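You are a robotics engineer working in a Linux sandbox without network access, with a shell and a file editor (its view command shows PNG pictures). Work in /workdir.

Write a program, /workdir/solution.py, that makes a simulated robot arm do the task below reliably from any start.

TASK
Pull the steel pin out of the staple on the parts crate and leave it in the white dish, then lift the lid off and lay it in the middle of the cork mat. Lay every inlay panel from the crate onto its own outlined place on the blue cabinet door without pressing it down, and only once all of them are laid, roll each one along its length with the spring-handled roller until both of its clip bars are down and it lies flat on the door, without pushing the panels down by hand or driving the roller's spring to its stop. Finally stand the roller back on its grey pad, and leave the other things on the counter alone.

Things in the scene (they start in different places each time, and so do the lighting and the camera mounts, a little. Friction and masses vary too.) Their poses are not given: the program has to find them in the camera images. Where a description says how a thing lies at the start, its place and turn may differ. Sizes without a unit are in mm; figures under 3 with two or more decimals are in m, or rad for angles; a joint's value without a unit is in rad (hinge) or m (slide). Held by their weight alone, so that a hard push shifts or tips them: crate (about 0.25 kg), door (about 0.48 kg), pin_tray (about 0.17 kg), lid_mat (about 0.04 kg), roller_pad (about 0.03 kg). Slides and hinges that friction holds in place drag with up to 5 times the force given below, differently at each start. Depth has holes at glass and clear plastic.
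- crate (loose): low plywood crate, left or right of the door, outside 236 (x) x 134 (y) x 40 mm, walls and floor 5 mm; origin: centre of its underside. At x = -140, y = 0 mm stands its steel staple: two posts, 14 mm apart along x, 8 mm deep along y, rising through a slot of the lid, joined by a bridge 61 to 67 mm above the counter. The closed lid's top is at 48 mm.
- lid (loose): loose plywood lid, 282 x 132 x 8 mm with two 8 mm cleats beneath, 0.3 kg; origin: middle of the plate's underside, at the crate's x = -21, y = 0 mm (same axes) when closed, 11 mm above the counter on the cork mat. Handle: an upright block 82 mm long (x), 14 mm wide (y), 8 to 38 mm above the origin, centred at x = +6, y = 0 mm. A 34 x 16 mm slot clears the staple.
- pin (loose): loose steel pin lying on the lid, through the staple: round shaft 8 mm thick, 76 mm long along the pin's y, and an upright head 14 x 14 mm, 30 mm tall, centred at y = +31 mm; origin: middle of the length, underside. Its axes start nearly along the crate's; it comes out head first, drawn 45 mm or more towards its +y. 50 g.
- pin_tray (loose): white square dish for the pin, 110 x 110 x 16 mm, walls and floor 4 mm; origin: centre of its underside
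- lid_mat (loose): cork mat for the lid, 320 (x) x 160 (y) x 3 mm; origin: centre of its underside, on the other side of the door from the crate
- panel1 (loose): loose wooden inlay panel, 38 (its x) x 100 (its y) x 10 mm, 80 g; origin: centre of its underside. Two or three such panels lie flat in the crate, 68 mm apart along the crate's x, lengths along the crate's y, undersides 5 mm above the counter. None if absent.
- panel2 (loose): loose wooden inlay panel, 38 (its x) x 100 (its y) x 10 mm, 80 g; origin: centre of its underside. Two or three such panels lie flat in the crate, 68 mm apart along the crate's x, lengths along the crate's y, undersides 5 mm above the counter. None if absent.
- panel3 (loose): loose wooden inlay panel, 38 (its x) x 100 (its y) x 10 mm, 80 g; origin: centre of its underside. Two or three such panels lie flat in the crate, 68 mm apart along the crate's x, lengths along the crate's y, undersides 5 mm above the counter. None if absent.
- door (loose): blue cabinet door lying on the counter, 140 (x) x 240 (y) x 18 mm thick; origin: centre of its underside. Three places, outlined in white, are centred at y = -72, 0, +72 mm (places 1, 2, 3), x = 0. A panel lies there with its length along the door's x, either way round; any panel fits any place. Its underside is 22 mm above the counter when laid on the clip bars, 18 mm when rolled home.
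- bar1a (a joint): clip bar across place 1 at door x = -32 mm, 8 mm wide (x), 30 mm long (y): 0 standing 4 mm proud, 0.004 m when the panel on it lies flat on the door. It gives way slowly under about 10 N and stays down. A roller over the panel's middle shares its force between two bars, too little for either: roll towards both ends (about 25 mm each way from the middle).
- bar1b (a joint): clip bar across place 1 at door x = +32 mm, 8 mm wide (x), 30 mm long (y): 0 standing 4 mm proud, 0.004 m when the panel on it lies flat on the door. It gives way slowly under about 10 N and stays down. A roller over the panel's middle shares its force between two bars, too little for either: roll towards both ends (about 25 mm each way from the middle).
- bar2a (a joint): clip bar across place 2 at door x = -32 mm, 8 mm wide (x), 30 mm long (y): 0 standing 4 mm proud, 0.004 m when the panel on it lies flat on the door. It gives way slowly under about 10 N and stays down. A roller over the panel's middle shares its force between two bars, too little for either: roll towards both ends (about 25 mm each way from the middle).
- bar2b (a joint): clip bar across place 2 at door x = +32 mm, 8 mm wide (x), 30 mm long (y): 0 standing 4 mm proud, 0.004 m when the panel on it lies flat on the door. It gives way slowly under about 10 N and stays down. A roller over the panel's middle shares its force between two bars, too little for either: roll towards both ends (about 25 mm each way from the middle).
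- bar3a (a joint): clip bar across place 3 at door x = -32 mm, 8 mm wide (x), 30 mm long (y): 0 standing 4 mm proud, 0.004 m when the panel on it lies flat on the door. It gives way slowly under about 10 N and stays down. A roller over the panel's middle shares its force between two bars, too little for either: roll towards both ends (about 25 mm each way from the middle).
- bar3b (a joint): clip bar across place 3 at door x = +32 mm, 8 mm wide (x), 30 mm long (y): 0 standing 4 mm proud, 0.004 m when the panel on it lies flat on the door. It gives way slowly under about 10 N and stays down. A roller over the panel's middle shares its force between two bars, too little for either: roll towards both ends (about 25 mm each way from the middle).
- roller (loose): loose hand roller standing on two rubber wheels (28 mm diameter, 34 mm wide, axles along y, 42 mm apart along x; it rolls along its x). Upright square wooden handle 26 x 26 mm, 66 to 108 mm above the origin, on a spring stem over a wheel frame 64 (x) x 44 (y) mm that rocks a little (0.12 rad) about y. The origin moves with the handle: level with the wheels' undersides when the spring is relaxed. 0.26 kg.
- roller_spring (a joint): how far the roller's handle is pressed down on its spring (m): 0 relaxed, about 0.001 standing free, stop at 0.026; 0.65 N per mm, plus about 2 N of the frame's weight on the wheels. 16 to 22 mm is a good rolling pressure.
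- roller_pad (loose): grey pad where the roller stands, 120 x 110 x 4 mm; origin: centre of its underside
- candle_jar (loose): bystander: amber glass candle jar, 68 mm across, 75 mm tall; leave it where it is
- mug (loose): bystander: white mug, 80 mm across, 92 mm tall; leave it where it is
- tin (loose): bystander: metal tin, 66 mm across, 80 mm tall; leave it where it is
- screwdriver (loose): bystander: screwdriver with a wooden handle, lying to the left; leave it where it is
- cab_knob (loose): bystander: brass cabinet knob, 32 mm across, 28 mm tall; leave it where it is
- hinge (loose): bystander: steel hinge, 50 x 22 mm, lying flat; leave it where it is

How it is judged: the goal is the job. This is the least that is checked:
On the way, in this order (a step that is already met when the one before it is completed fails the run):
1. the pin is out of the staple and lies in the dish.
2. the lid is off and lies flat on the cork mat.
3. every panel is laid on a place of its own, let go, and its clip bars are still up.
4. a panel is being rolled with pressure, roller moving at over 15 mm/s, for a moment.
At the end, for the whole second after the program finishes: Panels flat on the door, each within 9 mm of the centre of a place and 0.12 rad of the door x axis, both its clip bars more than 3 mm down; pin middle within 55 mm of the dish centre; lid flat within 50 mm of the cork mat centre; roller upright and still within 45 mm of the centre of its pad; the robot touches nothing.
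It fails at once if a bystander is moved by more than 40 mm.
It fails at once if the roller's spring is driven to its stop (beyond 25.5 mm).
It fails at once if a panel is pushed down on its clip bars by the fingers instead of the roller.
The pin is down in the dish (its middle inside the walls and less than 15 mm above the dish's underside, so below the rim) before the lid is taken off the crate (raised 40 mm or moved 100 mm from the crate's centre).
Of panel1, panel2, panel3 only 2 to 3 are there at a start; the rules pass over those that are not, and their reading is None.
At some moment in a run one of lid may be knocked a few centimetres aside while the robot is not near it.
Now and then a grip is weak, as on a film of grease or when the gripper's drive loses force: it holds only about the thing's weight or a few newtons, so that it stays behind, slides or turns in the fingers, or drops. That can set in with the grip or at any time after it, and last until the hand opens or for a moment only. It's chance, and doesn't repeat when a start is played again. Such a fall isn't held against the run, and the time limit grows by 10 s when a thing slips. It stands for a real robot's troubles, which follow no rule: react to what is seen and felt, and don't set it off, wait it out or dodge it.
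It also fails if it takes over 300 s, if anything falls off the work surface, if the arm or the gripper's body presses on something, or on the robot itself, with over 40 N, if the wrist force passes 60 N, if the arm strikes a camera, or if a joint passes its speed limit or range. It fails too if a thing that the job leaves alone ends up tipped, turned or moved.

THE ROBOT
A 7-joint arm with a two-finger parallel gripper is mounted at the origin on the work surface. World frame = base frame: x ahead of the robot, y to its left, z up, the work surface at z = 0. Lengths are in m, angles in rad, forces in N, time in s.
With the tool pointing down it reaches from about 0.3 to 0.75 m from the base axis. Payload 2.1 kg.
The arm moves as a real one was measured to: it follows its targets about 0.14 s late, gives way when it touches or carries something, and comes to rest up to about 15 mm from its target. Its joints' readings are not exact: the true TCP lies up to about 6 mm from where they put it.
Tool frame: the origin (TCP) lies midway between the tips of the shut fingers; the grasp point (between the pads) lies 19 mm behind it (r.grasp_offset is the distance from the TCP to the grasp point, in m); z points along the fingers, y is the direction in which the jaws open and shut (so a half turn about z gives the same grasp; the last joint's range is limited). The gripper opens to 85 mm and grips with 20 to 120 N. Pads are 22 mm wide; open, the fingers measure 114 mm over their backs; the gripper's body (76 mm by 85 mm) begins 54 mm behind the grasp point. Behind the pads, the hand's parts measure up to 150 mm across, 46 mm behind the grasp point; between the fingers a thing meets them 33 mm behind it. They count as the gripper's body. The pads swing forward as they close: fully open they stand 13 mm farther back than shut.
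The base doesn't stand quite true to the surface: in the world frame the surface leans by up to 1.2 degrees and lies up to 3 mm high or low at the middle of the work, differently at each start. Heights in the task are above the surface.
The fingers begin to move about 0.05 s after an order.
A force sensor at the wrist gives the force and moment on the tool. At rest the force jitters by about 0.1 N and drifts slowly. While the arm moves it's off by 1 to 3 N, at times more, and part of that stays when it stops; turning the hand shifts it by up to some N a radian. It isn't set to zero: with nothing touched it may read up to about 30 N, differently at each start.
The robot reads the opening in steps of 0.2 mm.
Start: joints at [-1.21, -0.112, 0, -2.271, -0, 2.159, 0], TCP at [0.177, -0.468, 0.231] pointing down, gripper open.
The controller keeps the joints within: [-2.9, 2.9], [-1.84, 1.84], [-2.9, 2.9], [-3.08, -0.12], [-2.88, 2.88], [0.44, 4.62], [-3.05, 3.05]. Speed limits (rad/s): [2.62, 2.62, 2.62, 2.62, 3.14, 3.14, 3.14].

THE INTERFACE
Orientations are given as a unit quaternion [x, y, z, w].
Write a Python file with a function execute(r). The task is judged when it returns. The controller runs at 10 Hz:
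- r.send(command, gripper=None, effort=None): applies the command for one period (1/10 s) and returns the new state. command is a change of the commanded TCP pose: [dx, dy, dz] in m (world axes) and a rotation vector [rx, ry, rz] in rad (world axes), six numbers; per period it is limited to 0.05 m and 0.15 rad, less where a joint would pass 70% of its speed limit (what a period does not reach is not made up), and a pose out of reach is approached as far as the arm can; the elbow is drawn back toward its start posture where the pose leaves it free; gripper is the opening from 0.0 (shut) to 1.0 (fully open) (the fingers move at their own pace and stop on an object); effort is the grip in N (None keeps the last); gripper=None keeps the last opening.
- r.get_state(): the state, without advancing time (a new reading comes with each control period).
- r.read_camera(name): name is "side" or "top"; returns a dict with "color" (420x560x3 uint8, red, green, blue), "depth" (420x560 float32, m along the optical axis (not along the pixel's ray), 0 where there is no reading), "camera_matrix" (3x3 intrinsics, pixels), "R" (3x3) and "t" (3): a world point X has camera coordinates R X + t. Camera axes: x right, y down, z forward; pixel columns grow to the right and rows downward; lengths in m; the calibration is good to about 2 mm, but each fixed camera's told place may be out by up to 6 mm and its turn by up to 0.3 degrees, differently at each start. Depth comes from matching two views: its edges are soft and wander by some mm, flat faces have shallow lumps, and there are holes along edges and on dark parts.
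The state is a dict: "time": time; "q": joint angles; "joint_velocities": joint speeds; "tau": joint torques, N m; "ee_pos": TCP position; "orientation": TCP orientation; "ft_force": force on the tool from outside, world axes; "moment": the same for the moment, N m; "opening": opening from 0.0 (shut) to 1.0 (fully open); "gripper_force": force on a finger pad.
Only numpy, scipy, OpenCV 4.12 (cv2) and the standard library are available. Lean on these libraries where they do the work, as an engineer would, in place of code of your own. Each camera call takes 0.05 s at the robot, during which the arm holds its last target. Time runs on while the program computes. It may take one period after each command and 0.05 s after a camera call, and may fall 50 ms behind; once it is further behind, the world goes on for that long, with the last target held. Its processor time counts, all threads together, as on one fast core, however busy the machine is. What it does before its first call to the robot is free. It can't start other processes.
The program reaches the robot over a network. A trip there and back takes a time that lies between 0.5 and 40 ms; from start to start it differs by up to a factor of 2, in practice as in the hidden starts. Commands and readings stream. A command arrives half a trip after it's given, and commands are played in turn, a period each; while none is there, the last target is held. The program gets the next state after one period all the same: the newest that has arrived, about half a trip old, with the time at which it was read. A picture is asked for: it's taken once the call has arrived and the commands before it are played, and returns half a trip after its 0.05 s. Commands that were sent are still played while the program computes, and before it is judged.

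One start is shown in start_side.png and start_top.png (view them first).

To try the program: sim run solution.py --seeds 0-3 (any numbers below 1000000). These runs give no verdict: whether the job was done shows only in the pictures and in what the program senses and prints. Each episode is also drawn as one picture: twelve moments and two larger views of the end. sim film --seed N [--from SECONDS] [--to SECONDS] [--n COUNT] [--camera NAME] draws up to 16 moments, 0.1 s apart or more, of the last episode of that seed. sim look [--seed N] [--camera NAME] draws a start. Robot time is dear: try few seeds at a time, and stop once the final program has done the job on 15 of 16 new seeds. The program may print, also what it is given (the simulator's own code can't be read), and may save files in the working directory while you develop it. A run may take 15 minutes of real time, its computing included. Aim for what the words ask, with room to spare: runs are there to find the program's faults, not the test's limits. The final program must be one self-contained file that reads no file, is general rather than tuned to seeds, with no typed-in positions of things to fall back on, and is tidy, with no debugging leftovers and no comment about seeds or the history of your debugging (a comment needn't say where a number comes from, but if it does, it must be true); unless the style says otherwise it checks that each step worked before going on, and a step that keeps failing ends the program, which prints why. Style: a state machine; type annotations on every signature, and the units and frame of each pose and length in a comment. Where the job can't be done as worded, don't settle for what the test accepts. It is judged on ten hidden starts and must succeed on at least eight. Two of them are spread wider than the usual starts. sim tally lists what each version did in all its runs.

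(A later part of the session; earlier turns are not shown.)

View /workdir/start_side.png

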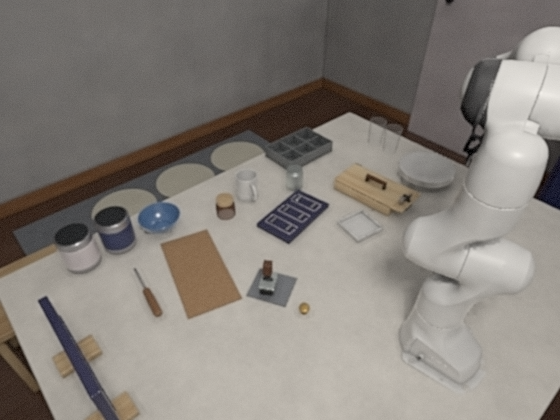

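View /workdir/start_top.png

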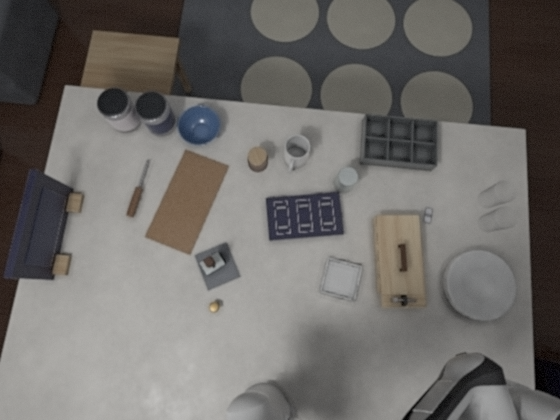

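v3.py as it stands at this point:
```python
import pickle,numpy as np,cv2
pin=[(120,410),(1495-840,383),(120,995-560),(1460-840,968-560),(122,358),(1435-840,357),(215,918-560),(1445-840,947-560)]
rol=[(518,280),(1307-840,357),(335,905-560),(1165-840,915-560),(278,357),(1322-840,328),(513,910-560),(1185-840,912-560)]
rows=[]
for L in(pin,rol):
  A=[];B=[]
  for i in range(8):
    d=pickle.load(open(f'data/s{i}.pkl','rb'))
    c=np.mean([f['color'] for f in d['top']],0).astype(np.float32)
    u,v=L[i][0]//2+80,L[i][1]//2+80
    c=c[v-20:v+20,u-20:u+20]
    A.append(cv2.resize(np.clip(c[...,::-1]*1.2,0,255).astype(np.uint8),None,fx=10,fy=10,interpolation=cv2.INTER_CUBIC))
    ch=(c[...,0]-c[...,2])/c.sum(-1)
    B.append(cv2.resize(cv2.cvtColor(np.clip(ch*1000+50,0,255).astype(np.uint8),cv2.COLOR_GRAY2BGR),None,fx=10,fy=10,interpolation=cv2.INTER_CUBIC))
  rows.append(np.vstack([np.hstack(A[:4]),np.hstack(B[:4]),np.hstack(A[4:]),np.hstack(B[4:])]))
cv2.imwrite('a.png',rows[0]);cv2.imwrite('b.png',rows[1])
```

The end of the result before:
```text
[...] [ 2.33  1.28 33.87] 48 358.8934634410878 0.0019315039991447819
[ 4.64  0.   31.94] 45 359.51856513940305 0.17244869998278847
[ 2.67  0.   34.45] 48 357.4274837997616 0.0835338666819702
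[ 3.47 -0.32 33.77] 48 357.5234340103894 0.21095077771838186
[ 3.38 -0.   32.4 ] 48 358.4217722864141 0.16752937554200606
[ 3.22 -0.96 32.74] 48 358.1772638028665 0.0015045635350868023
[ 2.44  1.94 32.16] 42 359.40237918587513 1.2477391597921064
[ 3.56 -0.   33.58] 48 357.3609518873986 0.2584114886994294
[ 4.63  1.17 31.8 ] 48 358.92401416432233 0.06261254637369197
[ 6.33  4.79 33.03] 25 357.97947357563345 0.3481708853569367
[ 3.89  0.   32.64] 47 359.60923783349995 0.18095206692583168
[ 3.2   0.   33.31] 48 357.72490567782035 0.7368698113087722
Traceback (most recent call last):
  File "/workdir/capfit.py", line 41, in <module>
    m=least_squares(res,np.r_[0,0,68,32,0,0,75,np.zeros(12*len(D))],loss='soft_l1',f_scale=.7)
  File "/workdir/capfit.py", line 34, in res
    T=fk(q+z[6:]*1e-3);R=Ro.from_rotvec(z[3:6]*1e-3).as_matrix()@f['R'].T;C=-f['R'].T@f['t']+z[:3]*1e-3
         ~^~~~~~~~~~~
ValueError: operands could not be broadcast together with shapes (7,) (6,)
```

```bash
cd /workdir; sed -i 's/T=fk(q+z/T=fk(q[:6]+z/; s/        print(x,ok.sum.*//' capfit.py; python3 capfit.py
```

```text
0.21 0.5 | 0.3 1.0 | 0.29 0.8 | 0.27 -2.0 | 0.32 -0.9 | 0.27 -1.2 | 0.38 1.3 | 0.45 0.0 | 0.27 1.2 | 0.27 1.6 | 0.33 -1.2 | 0.25 0.9 | 0.4 1.6 | 0.34 -2.2 | 0.34 0.4 | 0.34 0.9 | 0.47 -0.1 | 0.2 1.7 | 0.34 -0.5 | 0.19 -2.0 | 0.43 1.0 | 0.35 -0.7 | 0.29 -1.1 | 0.52 -0.1 | 0.37 -0.6 | 0.3 0.2 | 0.43 0.8 | 0.3 -0.8 | 0.29 -0.9 | 0.48 -1.1 | 0.37 1.3 | 0.48 -0.8 | 
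[  0.18   0.15  72.67  33.64 -20.58   0.18  78.26] [[ -1.52  -0.11  -2.32   2.72  -1.05  -0.44   0.68  -3.98  -2.38 -10.41   0.54  -0.96]
 [ -2.52  -0.64  -2.2   -0.66   3.04  -0.51   0.97  -2.89  -3.12  -9.23  -0.48   0.79]]
[0.37 0.41 0.35 0.05 0.   0.   0.6  1.33 0.95 0.76 0.74 1.76 2.05 2.19 1.63 1.65 1.3  2.62 2.95]
```

```bash
cd /workdir; mkdir -p src; cat > src/a_head.py <<'E'
"""Unpin and open the parts crate, lay its inlay panels on the cabinet door and roll them home.

Units: metres, radians, newtons and seconds throughout, unless a name says pixels.
Frames:
  base     the robot's own frame, in which it reports and takes poses.
  counter  the base frame levelled onto the work surface, so that z is the height above the counter.
  local    a thing's own frame as the task describes it, except that z stays a counter height.
A Pose is a thing's (x, y, yaw) in the counter frame.
"""
from __future__ import annotations

from dataclasses import dataclass
from enum import Enum, auto
from typing import Any, Callable, NamedTuple, Sequence

import cv2
import numpy as np
from scipy.ndimage import map_coordinates
from scipy.optimize import least_squares
from scipy.spatial.transform import Rotation

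cv2.setNumThreads(1)
Array = np.ndarray
Size = tuple[float, float]  # extent along local x and y, m

# The things: sizes in m, heights in m above the counter, offsets in m in the local frame.
DOOR_SIZE, DOOR_TOP = (0.140, 0.240), 0.018
PLACES_Y = (-0.072, 0.0, 0.072)
BAR_HEIGHT = 0.004
CRATE_SIZE, CRATE_TOP, CRATE_FLOOR = (0.236, 0.134), 0.040, 0.005
LID_SIZE, LID_CLOSED_TOP, LID_MAT_TOP = (0.282, 0.132), 0.048, 0.019
LID_X_ON_CRATE = -0.021
HANDLE_SIZE, HANDLE_X, HANDLE_HEIGHT = (0.082, 0.014), 0.006, 0.030
SLOT_SIZE, SLOT_X = (0.034, 0.016), -0.119
PIN_SIZE, PIN_HEAD, PIN_HEAD_Y, PIN_HEIGHT = (0.008, 0.076), 0.014, 0.031, 0.030
DISH_SIZE, DISH_TOP, DISH_FLOOR = (0.110, 0.110), 0.016, 0.004
MAT_SIZE, MAT_TOP = (0.320, 0.160), 0.003
PAD_SIZE, PAD_TOP = (0.120, 0.110), 0.004
PANEL_SIZE, PANEL_THICKNESS = (0.100, 0.038), 0.010  # local x is taken along the panel's length
FRAME_SIZE, FRAME_TOP = (0.064, 0.044), 0.038  # the roller's heights are above its wheels' undersides
GRIP_SIDE, GRIP_BOTTOM, GRIP_TOP = 0.026, 0.065, 0.107
SPRING_RATE = 650.0  # N/m

# Where things are looked for: distances from the base axis and greatest bearing, counter frame.
REACH, BEARING = (0.24, 0.78), 1.15


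class StepFailed(Exception):
    """A step did not work; the message says why."""


class Pose(NamedTuple):
    """A thing's place on the counter: x, y in m and yaw in rad, counter frame."""

    x: float
    y: float
    yaw: float

    @property
    def xy(self) -> Array:
        return np.array([self.x, self.y])

    def shifted(self, dx: float = 0.0, dy: float = 0.0, turn: float = 0.0) -> Pose:
        """The pose at (dx, dy) m in this one's local frame, turned by `turn` rad."""
        c, s = np.cos(self.yaw), np.sin(self.yaw)
        return Pose(self.x + c * dx - s * dy, self.y + s * dx + c * dy, self.yaw + turn)

    def local(self, xy: Array) -> Array:
        """Points (..., 2) of the counter frame in this pose's local frame, m."""
        c, s = np.cos(self.yaw), np.sin(self.yaw)
        return (xy - self.xy) @ np.array([[c, -s], [s, c]])

    def distance(self, other: Pose) -> float:
        return float(np.linalg.norm(self.xy - other.xy))


def wrap(angle: float, period: float = np.pi) -> float:
    """The angle (rad) brought to within half a period of zero."""
    return (angle + period / 2) % period - period / 2


def in_reach(xy: Array) -> Array:
    """Which points (..., 2; m, counter frame) lie in the work area."""
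    radius = np.hypot(xy[..., 0], xy[..., 1])
    return (radius > REACH[0]) & (radius < REACH[1]) & (xy[..., 0] > radius * np.cos(BEARING))


@dataclass(frozen=True)
class Counter:
    """The work surface z = slope_x * x + slope_y * y + height (m, base frame)."""

    slope_x: float = 0.0
    slope_y: float = 0.0
    height: float = 0.0

    @property
    def rotation(self) -> Rotation:
        """Turns counter-frame directions into base-frame ones."""
        return Rotation.from_rotvec([self.slope_y, -self.slope_x, 0.0])

    def to_base(self, point: Array) -> Array:
        return self.rotation.apply(point) + [0.0, 0.0, self.height]

    def from_base(self, point: Array) -> Array:
        return self.rotation.inv().apply(point - np.array([0.0, 0.0, self.height]))

    def raised(self, plane: Array) -> Counter:
        """The surface that lies at z = plane . (x, y, 1) in this one's counter frame."""
        return Counter(*(np.array([self.slope_x, self.slope_y, self.height]) + plane))


E
cat > src/b_vision.py <<'E'
# ---------------------------------------------------------------------------------- pictures

@dataclass(frozen=True)
class Photo:
    """Camera frames averaged. A base-frame point X (m) has camera coordinates rotation @ X + shift."""

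    colour: Array
    depth: Array  # m along the optical axis, 0 where there is no reading
    matrix: Array
    rotation: Array
    shift: Array

    @staticmethod
    def of(frames: Sequence[dict[str, Array]]) -> Photo:
        colour = sum(f["color"].astype(np.float32) for f in frames) / len(frames)
        readings = sum((f["depth"] > 0).astype(np.float32) for f in frames)
        depth = sum(f["depth"] for f in frames) / np.maximum(readings, 1.0)
        return Photo(colour, depth, frames[0]["camera_matrix"], frames[0]["R"], frames[0]["t"])

    def corrected(self, error: Array) -> Photo:
        """The camera moved by error[:3] (m) and turned by error[3:] (rad), both in the base frame."""
        centre = error[:3] - self.rotation.T @ self.shift
        rotation = self.rotation @ Rotation.from_rotvec(error[3:]).as_matrix().T
        return Photo(self.colour, self.depth, self.matrix, rotation, -rotation @ centre)


class Probe(NamedTuple):
    """Part of a template: the weighted sum of an image at some local points (n, 3; m)."""

    image: Array
    points: Array
    weights: Array


class View:
    """A photo set in the counter frame, with the feature images that templates are matched to."""

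    def __init__(self, photo: Photo, counter: Counter) -> None:
        rotation = photo.rotation @ counter.rotation.as_matrix()
        shift = photo.shift + photo.rotation[:, 2] * counter.height
        self.eye = -rotation.T @ shift  # m, counter frame
        self.projection = photo.matrix @ np.c_[rotation, shift]
        rows, columns = np.indices(photo.depth.shape, dtype=np.float32)
        to_ray = (rotation.T @ np.linalg.inv(photo.matrix)).astype(np.float32)
        self.rays = cv2.transform(cv2.merge([columns, rows, np.ones_like(rows)]), to_ray)

        holes = photo.depth == 0
        nearest = cv2.erode(np.where(holes, np.float32(9.0), photo.depth), np.ones((5, 5), np.uint8))
        self.points = self.eye.astype(np.float32) + self.rays * np.where(holes, nearest, photo.depth)[..., None]
        self.plane, bare = self._fit_surface()
        self.height = cv2.medianBlur(self.points @ np.float32([*-self.plane[:2], 1]) - np.float32(self.plane[2]), 3)

        colour = photo.colour / np.median(photo.colour[bare], axis=0)  # the bare counter becomes (1, 1, 1)
        red, green, blue = cv2.split(colour)
        total = red + green + blue + 0.15
        self.light = (red + green + blue) / 3
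        self.warmth = (red - blue) / total
        self.redness = (red - green) / total

    def _fit_surface(self) -> tuple[Array, tuple[Array, Array]]:
        """The counter as the depth shows it, z = plane . (x, y, 1), and pixels that lie on it."""
        sparse = self.points[::4, ::4]
        rows, columns = np.nonzero(in_reach(sparse[..., :2]) & (np.abs(sparse[..., 2]) < 0.03))
        points = sparse[rows, columns].astype(float)
        design = np.c_[points[:, :2], np.ones(len(points))]
        on = np.ones(len(points), bool)
        for band in (0.012, 0.008, 0.005, 0.004, 0.003, 0.003):
            plane = np.linalg.lstsq(design[on], points[on, 2], rcond=None)[0]
            on = np.abs(design @ plane - points[:, 2]) < band
        return plane, (4 * rows[on], 4 * columns[on])

    def pixels(self, points: Array) -> Array:
        """Pixel (column, row) of points (..., 3; m, counter frame)."""
        seen = points @ self.projection[:, :3].T + self.projection[:, 3]
        return seen[..., :2] / seen[..., 2:]

    def on_level(self, z: float) -> Array:
        """For each pixel, the (x, y) at which its ray is z above the counter (m, counter frame)."""
        return self.eye[:2] + self.rays[..., :2] * ((z - self.eye[2]) / self.rays[..., 2:])

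    def sample(self, image: Array, points: Array, poses: Array) -> Array:
        """The image at local points (n, 3) of a thing standing at each of the poses (m, 3): (m, n)."""
        c, s, zero = np.cos(poses[:, 2]), np.sin(poses[:, 2]), np.zeros(len(poses))
        placing = np.array([[c, -s, zero, poses[:, 0]], [s, c, zero, poses[:, 1]],
                            [zero, zero, zero + 1, zero], [zero, zero, zero, zero + 1]])
        cameras = np.einsum("ij,jkm->imk", self.projection, placing).astype(np.float32)
        u, v, w = cameras @ np.c_[points, np.ones(len(points))].T.astype(np.float32)
        return cv2.remap(image, u / w, v / w, cv2.INTER_LINEAR, borderMode=cv2.BORDER_REPLICATE)

    def read(self, image: Array, points: Array, pose: Pose) -> Array:
        """The image at local points (n, 3; m) of a thing standing at the pose."""
        return self.sample(image, points, np.array([pose]))[0]

    def best(self, template: Sequence[Probe], poses: Array) -> tuple[Pose, float]:
        """The one of the poses (m, 3) at which the template scores highest, and its score."""
        batches = np.array_split(poses, len(poses) // 4000 + 1)
        scores = np.concatenate([sum(self.sample(p.image, p.points, batch) @ p.weights for p in template)
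                                 for batch in batches])
        return Pose(*poses[scores.argmax()]), float(scores.max())

    def search(self, template: Sequence[Probe], mask: Array, spacing: float, yaws: Array) -> tuple[Pose, float]:
        """Best pose centred, on a grid of `spacing` m, where the mask's pixels are in reach."""
        spots = self.points[mask][:, :2]
        spots = np.unique(np.round(spots[in_reach(spots)] / spacing) @ [1, 1j]) * spacing
        if len(spots) == 0:
            return Pose(0.0, 0.0, 0.0), -np.inf
        centres = np.repeat(spots, len(yaws))
        pose, _ = self.best(template, np.c_[centres.real, centres.imag, np.tile(yaws, len(spots))])
        return self.refine(template, pose, spacing, float(yaws[1] - yaws[0]))

    def refine(self, template: Sequence[Probe], pose: Pose, shift: float, turn: float) -> tuple[Pose, float]:
        """Best pose within about `shift` m and `turn` rad of the given one, by ever finer grids."""
        grid = (np.indices((7, 7, 7)).reshape(3, -1).T / 3 - 1) * [shift, shift, turn]
        for scale in (1.0, 0.4, 0.15, 0.05):
            pose, score = self.best(template, np.array(pose) + scale * grid)
        return pose, score

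    def edge(self, image: Array, size: Size, top: float, bottom: float, pose: Pose, gain: float = 1.0) -> Probe:
        """Contrast across the silhouette of a box near the pose that spans heights bottom..top (m)."""
        points, normals = border(size, top)
        facing = np.sum(normals[:, :2] * (pose.local(self.eye[:2]) - points[:, :2]), axis=1) > 0
        points[facing, 2] = bottom
        weights = np.repeat([gain, -gain], len(points)) / len(points)
        return Probe(image, np.r_[points - 0.0025 * normals, points + 0.0025 * normals], weights)


def border(size: Size, z: float, per_side: int = 12) -> tuple[Array, Array]:
    """Local points (m) along a rectangle's sides at height z, and their outward normals."""
    along, one = np.linspace(-0.85, 0.85, per_side), np.ones(per_side)
    unit = np.r_[np.c_[one, along], np.c_[-one, along], np.c_[along, one], np.c_[along, -one]]
    normals = np.c_[np.trunc(unit), np.zeros(len(unit))]
    return np.c_[unit * size / 2, np.full(len(unit), z)], normals


def patch(size: Size, z: float, centre: Size = (0.0, 0.0), count: tuple[int, int] = (5, 5)) -> Array:
    """Local points (m) covering a rectangle at height z."""
    unit = (np.indices(count).reshape(2, -1).T + 0.5) / count - 0.5
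    return np.c_[unit * size + centre, np.full(len(unit), z)]


def mean_of(image: Array, points: Array, gain: float = 1.0) -> Probe:
    return Probe(np.asarray(image, np.float32), points, np.full(len(points), gain / len(points)))


def slab(mask: Array, size: Size, z: float, margin: float) -> list[Probe]:
    """Scores 1 where the mask fills a rectangle at height z and is clear `margin` m outside it."""
    points, normals = border(size, z, 6)
    return [mean_of(mask, np.r_[points - margin * normals, patch(size, z, count=(4, 4))]),
            mean_of(mask, points + margin * normals, -1.0)]


def turns(span: float, count: int) -> Array:
    """`count` yaws (rad) spread evenly over `span`."""
    return np.arange(count) * span / count - span / 2


def require(score: float, least: float, name: str) -> None:
    if score < least:
        raise StepFailed(f"the {name} is not to be seen (match {score:.2f})")


# ---------------------------------------------------------------------------------- finding things

def find_door(view: View) -> Pose:
    blue = (view.warmth < -0.04) & (view.light < 0.6) & (view.height > 0.008) & (view.height < 0.035)
    pose, score = view.search(slab(blue, DOOR_SIZE, DOOR_TOP, 0.010), blue, 0.016, turns(np.pi, 18))
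    require(score, 0.45, "door")
    return track_door(view, pose)


def track_door(view: View, pose: Pose) -> Pose:
    """The door's exact pose, given one within a centimetre or two of it."""
    dark = np.minimum(view.light, 0.7)
    return view.refine([view.edge(dark, DOOR_SIZE, DOOR_TOP, 0.0, pose, -1.0)], pose, 0.010, 0.06)[0]


def find_mat(view: View) -> Pose:
    cork = (view.warmth > 0.08) & (view.height < 0.012)
    pose, score = view.search(slab(cork, MAT_SIZE, MAT_TOP, 0.012), cork, 0.02, turns(np.pi, 18))
    require(score, 0.5, "cork mat")
    return view.refine([view.edge(view.warmth, MAT_SIZE, MAT_TOP, 0.0, pose)], pose, 0.010, 0.05)[0]


def find_dish(view: View) -> Pose:
    """White on near-white: known by the shading along its rim and by standing a little proud."""
    shading = np.abs(view.light - cv2.GaussianBlur(view.light, (0, 0), 2.0))
    shading = np.minimum(cv2.GaussianBlur(shading, (0, 0), 1.2) / 0.025, 1.0)
    height = cv2.blur(view.height, (3, 3))
    other = (view.light < 0.62) | (np.abs(view.warmth) > 0.04) | (height > 0.02)
    proud = np.clip(height / 0.006, -1.0, 1.0)
    rim, normals = border(DISH_SIZE, DISH_TOP / 2, 6)
    template = [mean_of(shading, rim - 0.002 * normals), mean_of(shading, rim - 0.022 * normals, -1.0),
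                mean_of(proud, rim - 0.005 * normals), mean_of(proud, rim + 0.016 * normals, -0.5),
                mean_of(other, patch(DISH_SIZE, DISH_FLOOR), -2.0)]
    pose, score = view.search(template, ~other & (height > 0.0015), 0.010, turns(np.pi / 2, 8))
    require(score, 0.8, "dish")
    return pose


def find_pad(view: View, roller: Pose) -> Pose:
    near = np.linalg.norm(view.points[..., :2] - roller.xy, axis=-1) < 0.07
    grey = (view.light < 0.8) & (np.abs(view.warmth) < 0.07) & (view.height < 0.012)
    covered = near & (view.height >= 0.012)
    pose, score = view.search(slab(grey | covered, PAD_SIZE, PAD_TOP, 0.006), near, 0.008, turns(np.pi, 24))
    require(score, 0.4, "grey pad")
    return view.refine([view.edge(view.light, PAD_SIZE, PAD_TOP, 0.0, pose, -1.0)], pose, 0.005, 0.08)[0]


def find_roller(view: View) -> tuple[Pose, float] | None:
    """The upright roller's pose and the height (m) it stands at, or None if it isn't standing."""
    grip = (GRIP_SIDE, GRIP_SIDE)
    tall = (view.height > 0.075) & (view.height < 0.16)
    brown = tall & (view.warmth > 0.02)
    template = [mean_of(brown, patch((0.016, 0.016), GRIP_TOP, count=(3, 3))),
                mean_of(view.height > 0.075, border((0.060, 0.060), GRIP_TOP, 4)[0], -1.5)]
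    pose, score = view.search(template, brown & (view.height > 0.092), 0.004, turns(np.pi / 2, 2))
    if score < 0.5:
        return None
    top = float(np.percentile(view.read(view.height, patch(grip, GRIP_TOP), pose), 75))
    levels = np.array([PAD_TOP, DOOR_TOP + PANEL_THICKNESS])
    base = float(levels[np.abs(levels + GRIP_TOP - top).argmin()])

    steel = view.light * np.clip(1 - 8 * view.warmth, 0, 1)
    def outline(guess: Pose) -> list[Probe]:
        return [view.edge(steel, FRAME_SIZE, base + FRAME_TOP, base + FRAME_TOP, guess),
                view.edge(view.light, grip, base + GRIP_TOP, base + GRIP_BOTTOM, guess, -0.5),
                view.edge(view.warmth, grip, base + GRIP_TOP, base + GRIP_BOTTOM, guess, 2.0)]
    guesses = [pose._replace(yaw=yaw) for yaw in turns(np.pi, 8)]
    pose, _ = max((view.refine(outline(g), g, 0.007, 0.2) for g in guesses), key=lambda fit: fit[1])
    return pose, base


def find_lid(view: View) -> tuple[Pose, float]:
    """The lid's pose, and the height (m) of its plate's top beside the handle."""
    plate = (view.warmth > 0.035) & (view.height > 0.011) & (view.height < 0.11)
    darkness = cv2.morphologyEx(view.light, cv2.MORPH_BLACKHAT, np.ones((13, 13), np.uint8))
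    ridge = cv2.morphologyEx(view.height, cv2.MORPH_TOPHAT, np.ones((13, 13), np.uint8))
    handle = plate & (darkness > 0.15) & (ridge > 0.008)
    template = slab(plate, LID_SIZE, 0.035, 0.012) + [mean_of(handle, patch(HANDLE_SIZE, 0.055, count=(7, 2)), 0.5)]
    pose, score = view.search(template, handle, 0.010, turns(np.pi, 24))
    require(score, 0.6, "lid")
    top = float(np.median(view.read(view.height, border((0.10, 0.08), 0.035)[0], pose)))

    def outline(guess: Pose) -> list[Probe]:
        bottom = 0.0 if top > LID_CLOSED_TOP - 0.008 else top - 0.008
        return [view.edge(np.clip(view.height, top - 0.02, top), LID_SIZE, top, top, guess, 20.0),
                view.edge(np.abs(view.warmth - wood), LID_SIZE, top, bottom, guess, -10.0),
                mean_of(darkness, patch(HANDLE_SIZE, top + HANDLE_HEIGHT / 2, (HANDLE_X, 0.0), (12, 4))),
                mean_of(darkness, patch(SLOT_SIZE, top, (SLOT_X, 0.0), (7, 4)))]
    wood = float(np.median(view.read(view.warmth, patch(LID_SIZE, top), pose)))
    guesses = (pose, pose.shifted(turn=np.pi))
    pose, _ = max((view.refine(outline(g), g, 0.010, 0.06) for g in guesses), key=lambda fit: fit[1])
    return pose._replace(yaw=wrap(pose.yaw, 2 * np.pi)), top


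def find_pin_head(view: View, pin: Pose, base: float) -> Pose:
    """The pin's head near where a pin at the given pose, lying on wood at height `base`, has it."""
    head, top = pin.shifted(dy=PIN_HEAD_Y), base + PIN_HEIGHT
    template = [mean_of(view.warmth, patch((PIN_HEAD, PIN_HEAD), top), -1.0),
                mean_of(view.warmth, border((0.026, 0.026), top, 5)[0])]
    return view.refine(template, head, 0.008, 0.0)[0]


E
cat > t1.py <<'E'
import pickle,time,sys
exec(open('src/a_head.py').read()+open('src/b_vision.py').read())
_req=require
def require(s,l,n): print(f'{n}:{s:.2f}',end=' ')
def draw(im,v,pose,size,z,col=(0,255,0),S=3):
    P=np.array([[*pose.shifted(a*size[0]/2,b*size[1]/2).xy,z] for a,b in((1,1),(1,-1),(-1,-1),(-1,1))])
    cv2.polylines(im,[(((v.pixels(P)+.5)*S-.5)*16).round().astype(np.int32)],True,col,1,cv2.LINE_AA,4)
def big(ph,S=3): return cv2.resize(np.clip(ph.colour[...,::-1],0,255).astype(np.uint8),None,fx=S,fy=S,interpolation=cv2.INTER_CUBIC)
if __name__=='__main__':
  T=[]
  for i in range(8):
    d=pickle.load(open(f'data/s{i}.pkl','rb'));t=time.process_time()
    ph=Photo.of(d['top'][:4]);v=View(ph,Counter());c=Counter().raised(v.plane);t1=time.process_time();v=View(ph,c);t2=time.process_time()
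    im=big(ph)
    door=find_door(v);mat=find_mat(v);dish=find_dish(v);rol,b=find_roller(v);pad=find_pad(v,rol);lid,top=find_lid(v)
    nom=lid.shifted(SLOT_X);head=find_pin_head(v,nom,.048)
    print(f'\n t {t2-t1:.3f} {time.process_time()-t2:.2f} top {top:.4f} head',np.round(nom.local(head.xy)*1e3,1),'frame',np.round(np.sort(v.read(v.height,patch((.05,.03),.042),rol))[[3,8,12]]*1e3),'door',np.median(v.read(v.height,patch((.12,.2),.018),door)).round(4),np.round([door,lid,rol,dish],2).tolist())
    draw(im,v,door,DOOR_SIZE,.018);draw(im,v,mat,MAT_SIZE,.003);draw(im,v,dish,DISH_SIZE,.016);draw(im,v,pad,PAD_SIZE,.004);draw(im,v,rol,FRAME_SIZE,b+FRAME_TOP);draw(im,v,rol,(.026,.026),b+GRIP_TOP,(0,0,255))
    for y in PLACES_Y: draw(im,v,door.shifted(0,y),PANEL_SIZE,.018,(0,0,255))
    draw(im,v,lid,LID_SIZE,top);draw(im,v,lid.shifted(HANDLE_X),HANDLE_SIZE,top+.03);draw(im,v,nom,SLOT_SIZE,top);draw(im,v,head,(.014,.014),.078,(0,0,255))
    T.append(im[480:980,330:1380])
  cv2.imwrite('a.png',np.vstack([np.hstack(T[i:i+2]) for i in(0,2,4,6)]))
E
python3 t1.py
```

View /workdir/a.png

```text
door:0.99 cork mat:1.00 dish:1.31 grey pad:0.92 lid:1.32 
 t 0.009 0.27 top 0.0481 head [-3.7 35.7] frame [39. 46. 77.] door 0.0176 [[0.58, 0.03, 0.01], [0.47, 0.37, -0.21], [0.53, -0.19, -0.84], [0.41, 0.17, 0.18]]
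door:0.94 cork mat:1.00 dish:1.31 grey pad:0.96 lid:1.47 
 t 0.016 0.28 top 0.0477 head [ 2.2 34.3] frame [41. 48. 62.] door 0.0178 [[0.61, -0.07, 0.11], [0.48, -0.35, 0.18], [0.41, -0.09, -0.14], [0.46, 0.17, 0.11]]
door:0.87 cork mat:1.00 dish:1.23 grey pad:0.93 lid:1.39 
 t 0.018 0.28 top 0.0482 head [-0.8 34. ] frame [44. 52. 63.] door 0.0179 [[0.59, 0.14, 0.14], [0.47, 0.4, -0.17], [0.46, 0.1, -1.23], [0.52, -0.18, -0.52]]
door:0.94 cork mat:1.00 dish:1.10 grey pad:0.92 lid:1.50 
 t 0.019 0.33 top 0.0476 head [-1.  37.2] frame [42. 55. 78.] door 0.0173 [[0.59, -0.05, 0.18], [0.46, -0.32, 0.03], [0.4, 0.12, -0.16], [0.41, -0.13, 0.1]]
door:0.98 cork mat:1.00 dish:1.21 grey pad:0.90 lid:1.37 
 t 0.031 0.31 top 0.0465 head [-0.3 32.8] frame [44. 65. 76.] door 0.0166 [[0.6, 0.09, 0.03], [0.5, 0.39, -0.18], [0.41, 0.18, 0.23], [0.44, -0.01, 0.09]]
door:0.92 cork mat:1.00 dish:1.25 grey pad:0.92 lid:1.50 
 t 0.018 0.32 top 0.0477 head [-0.3 39.4] frame [40. 59. 78.] door 0.0178 [[0.64, -0.04, -0.03], [0.5, -0.3, -0.08], [0.44, -0.12, -0.11], [0.42, 0.06, 0.19]]
door:0.75 cork mat:1.00 dish:1.26 grey pad:0.96 lid:1.50 
 t 0.023 0.23 top 0.0472 head [ 2.3 33.1] frame [42. 46. 69.] door 0.0184 [[0.66, -0.07, 0.15], [0.54, 0.25, -0.05], [0.44, -0.19, -0.03], [0.47, 0.07, -0.32]]
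door:0.88 cork mat:1.00 dish:1.21 grey pad:0.96 lid:1.50 
 t 0.022 0.27 top 0.0474 head [-1.2 36.1] frame [40. 61. 70.] door 0.0166 [[0.66, -0.06, -0.11], [0.53, -0.32, -0.1], [0.42, 0.08, -0.18], [0.47, -0.11, 0.08]]
```

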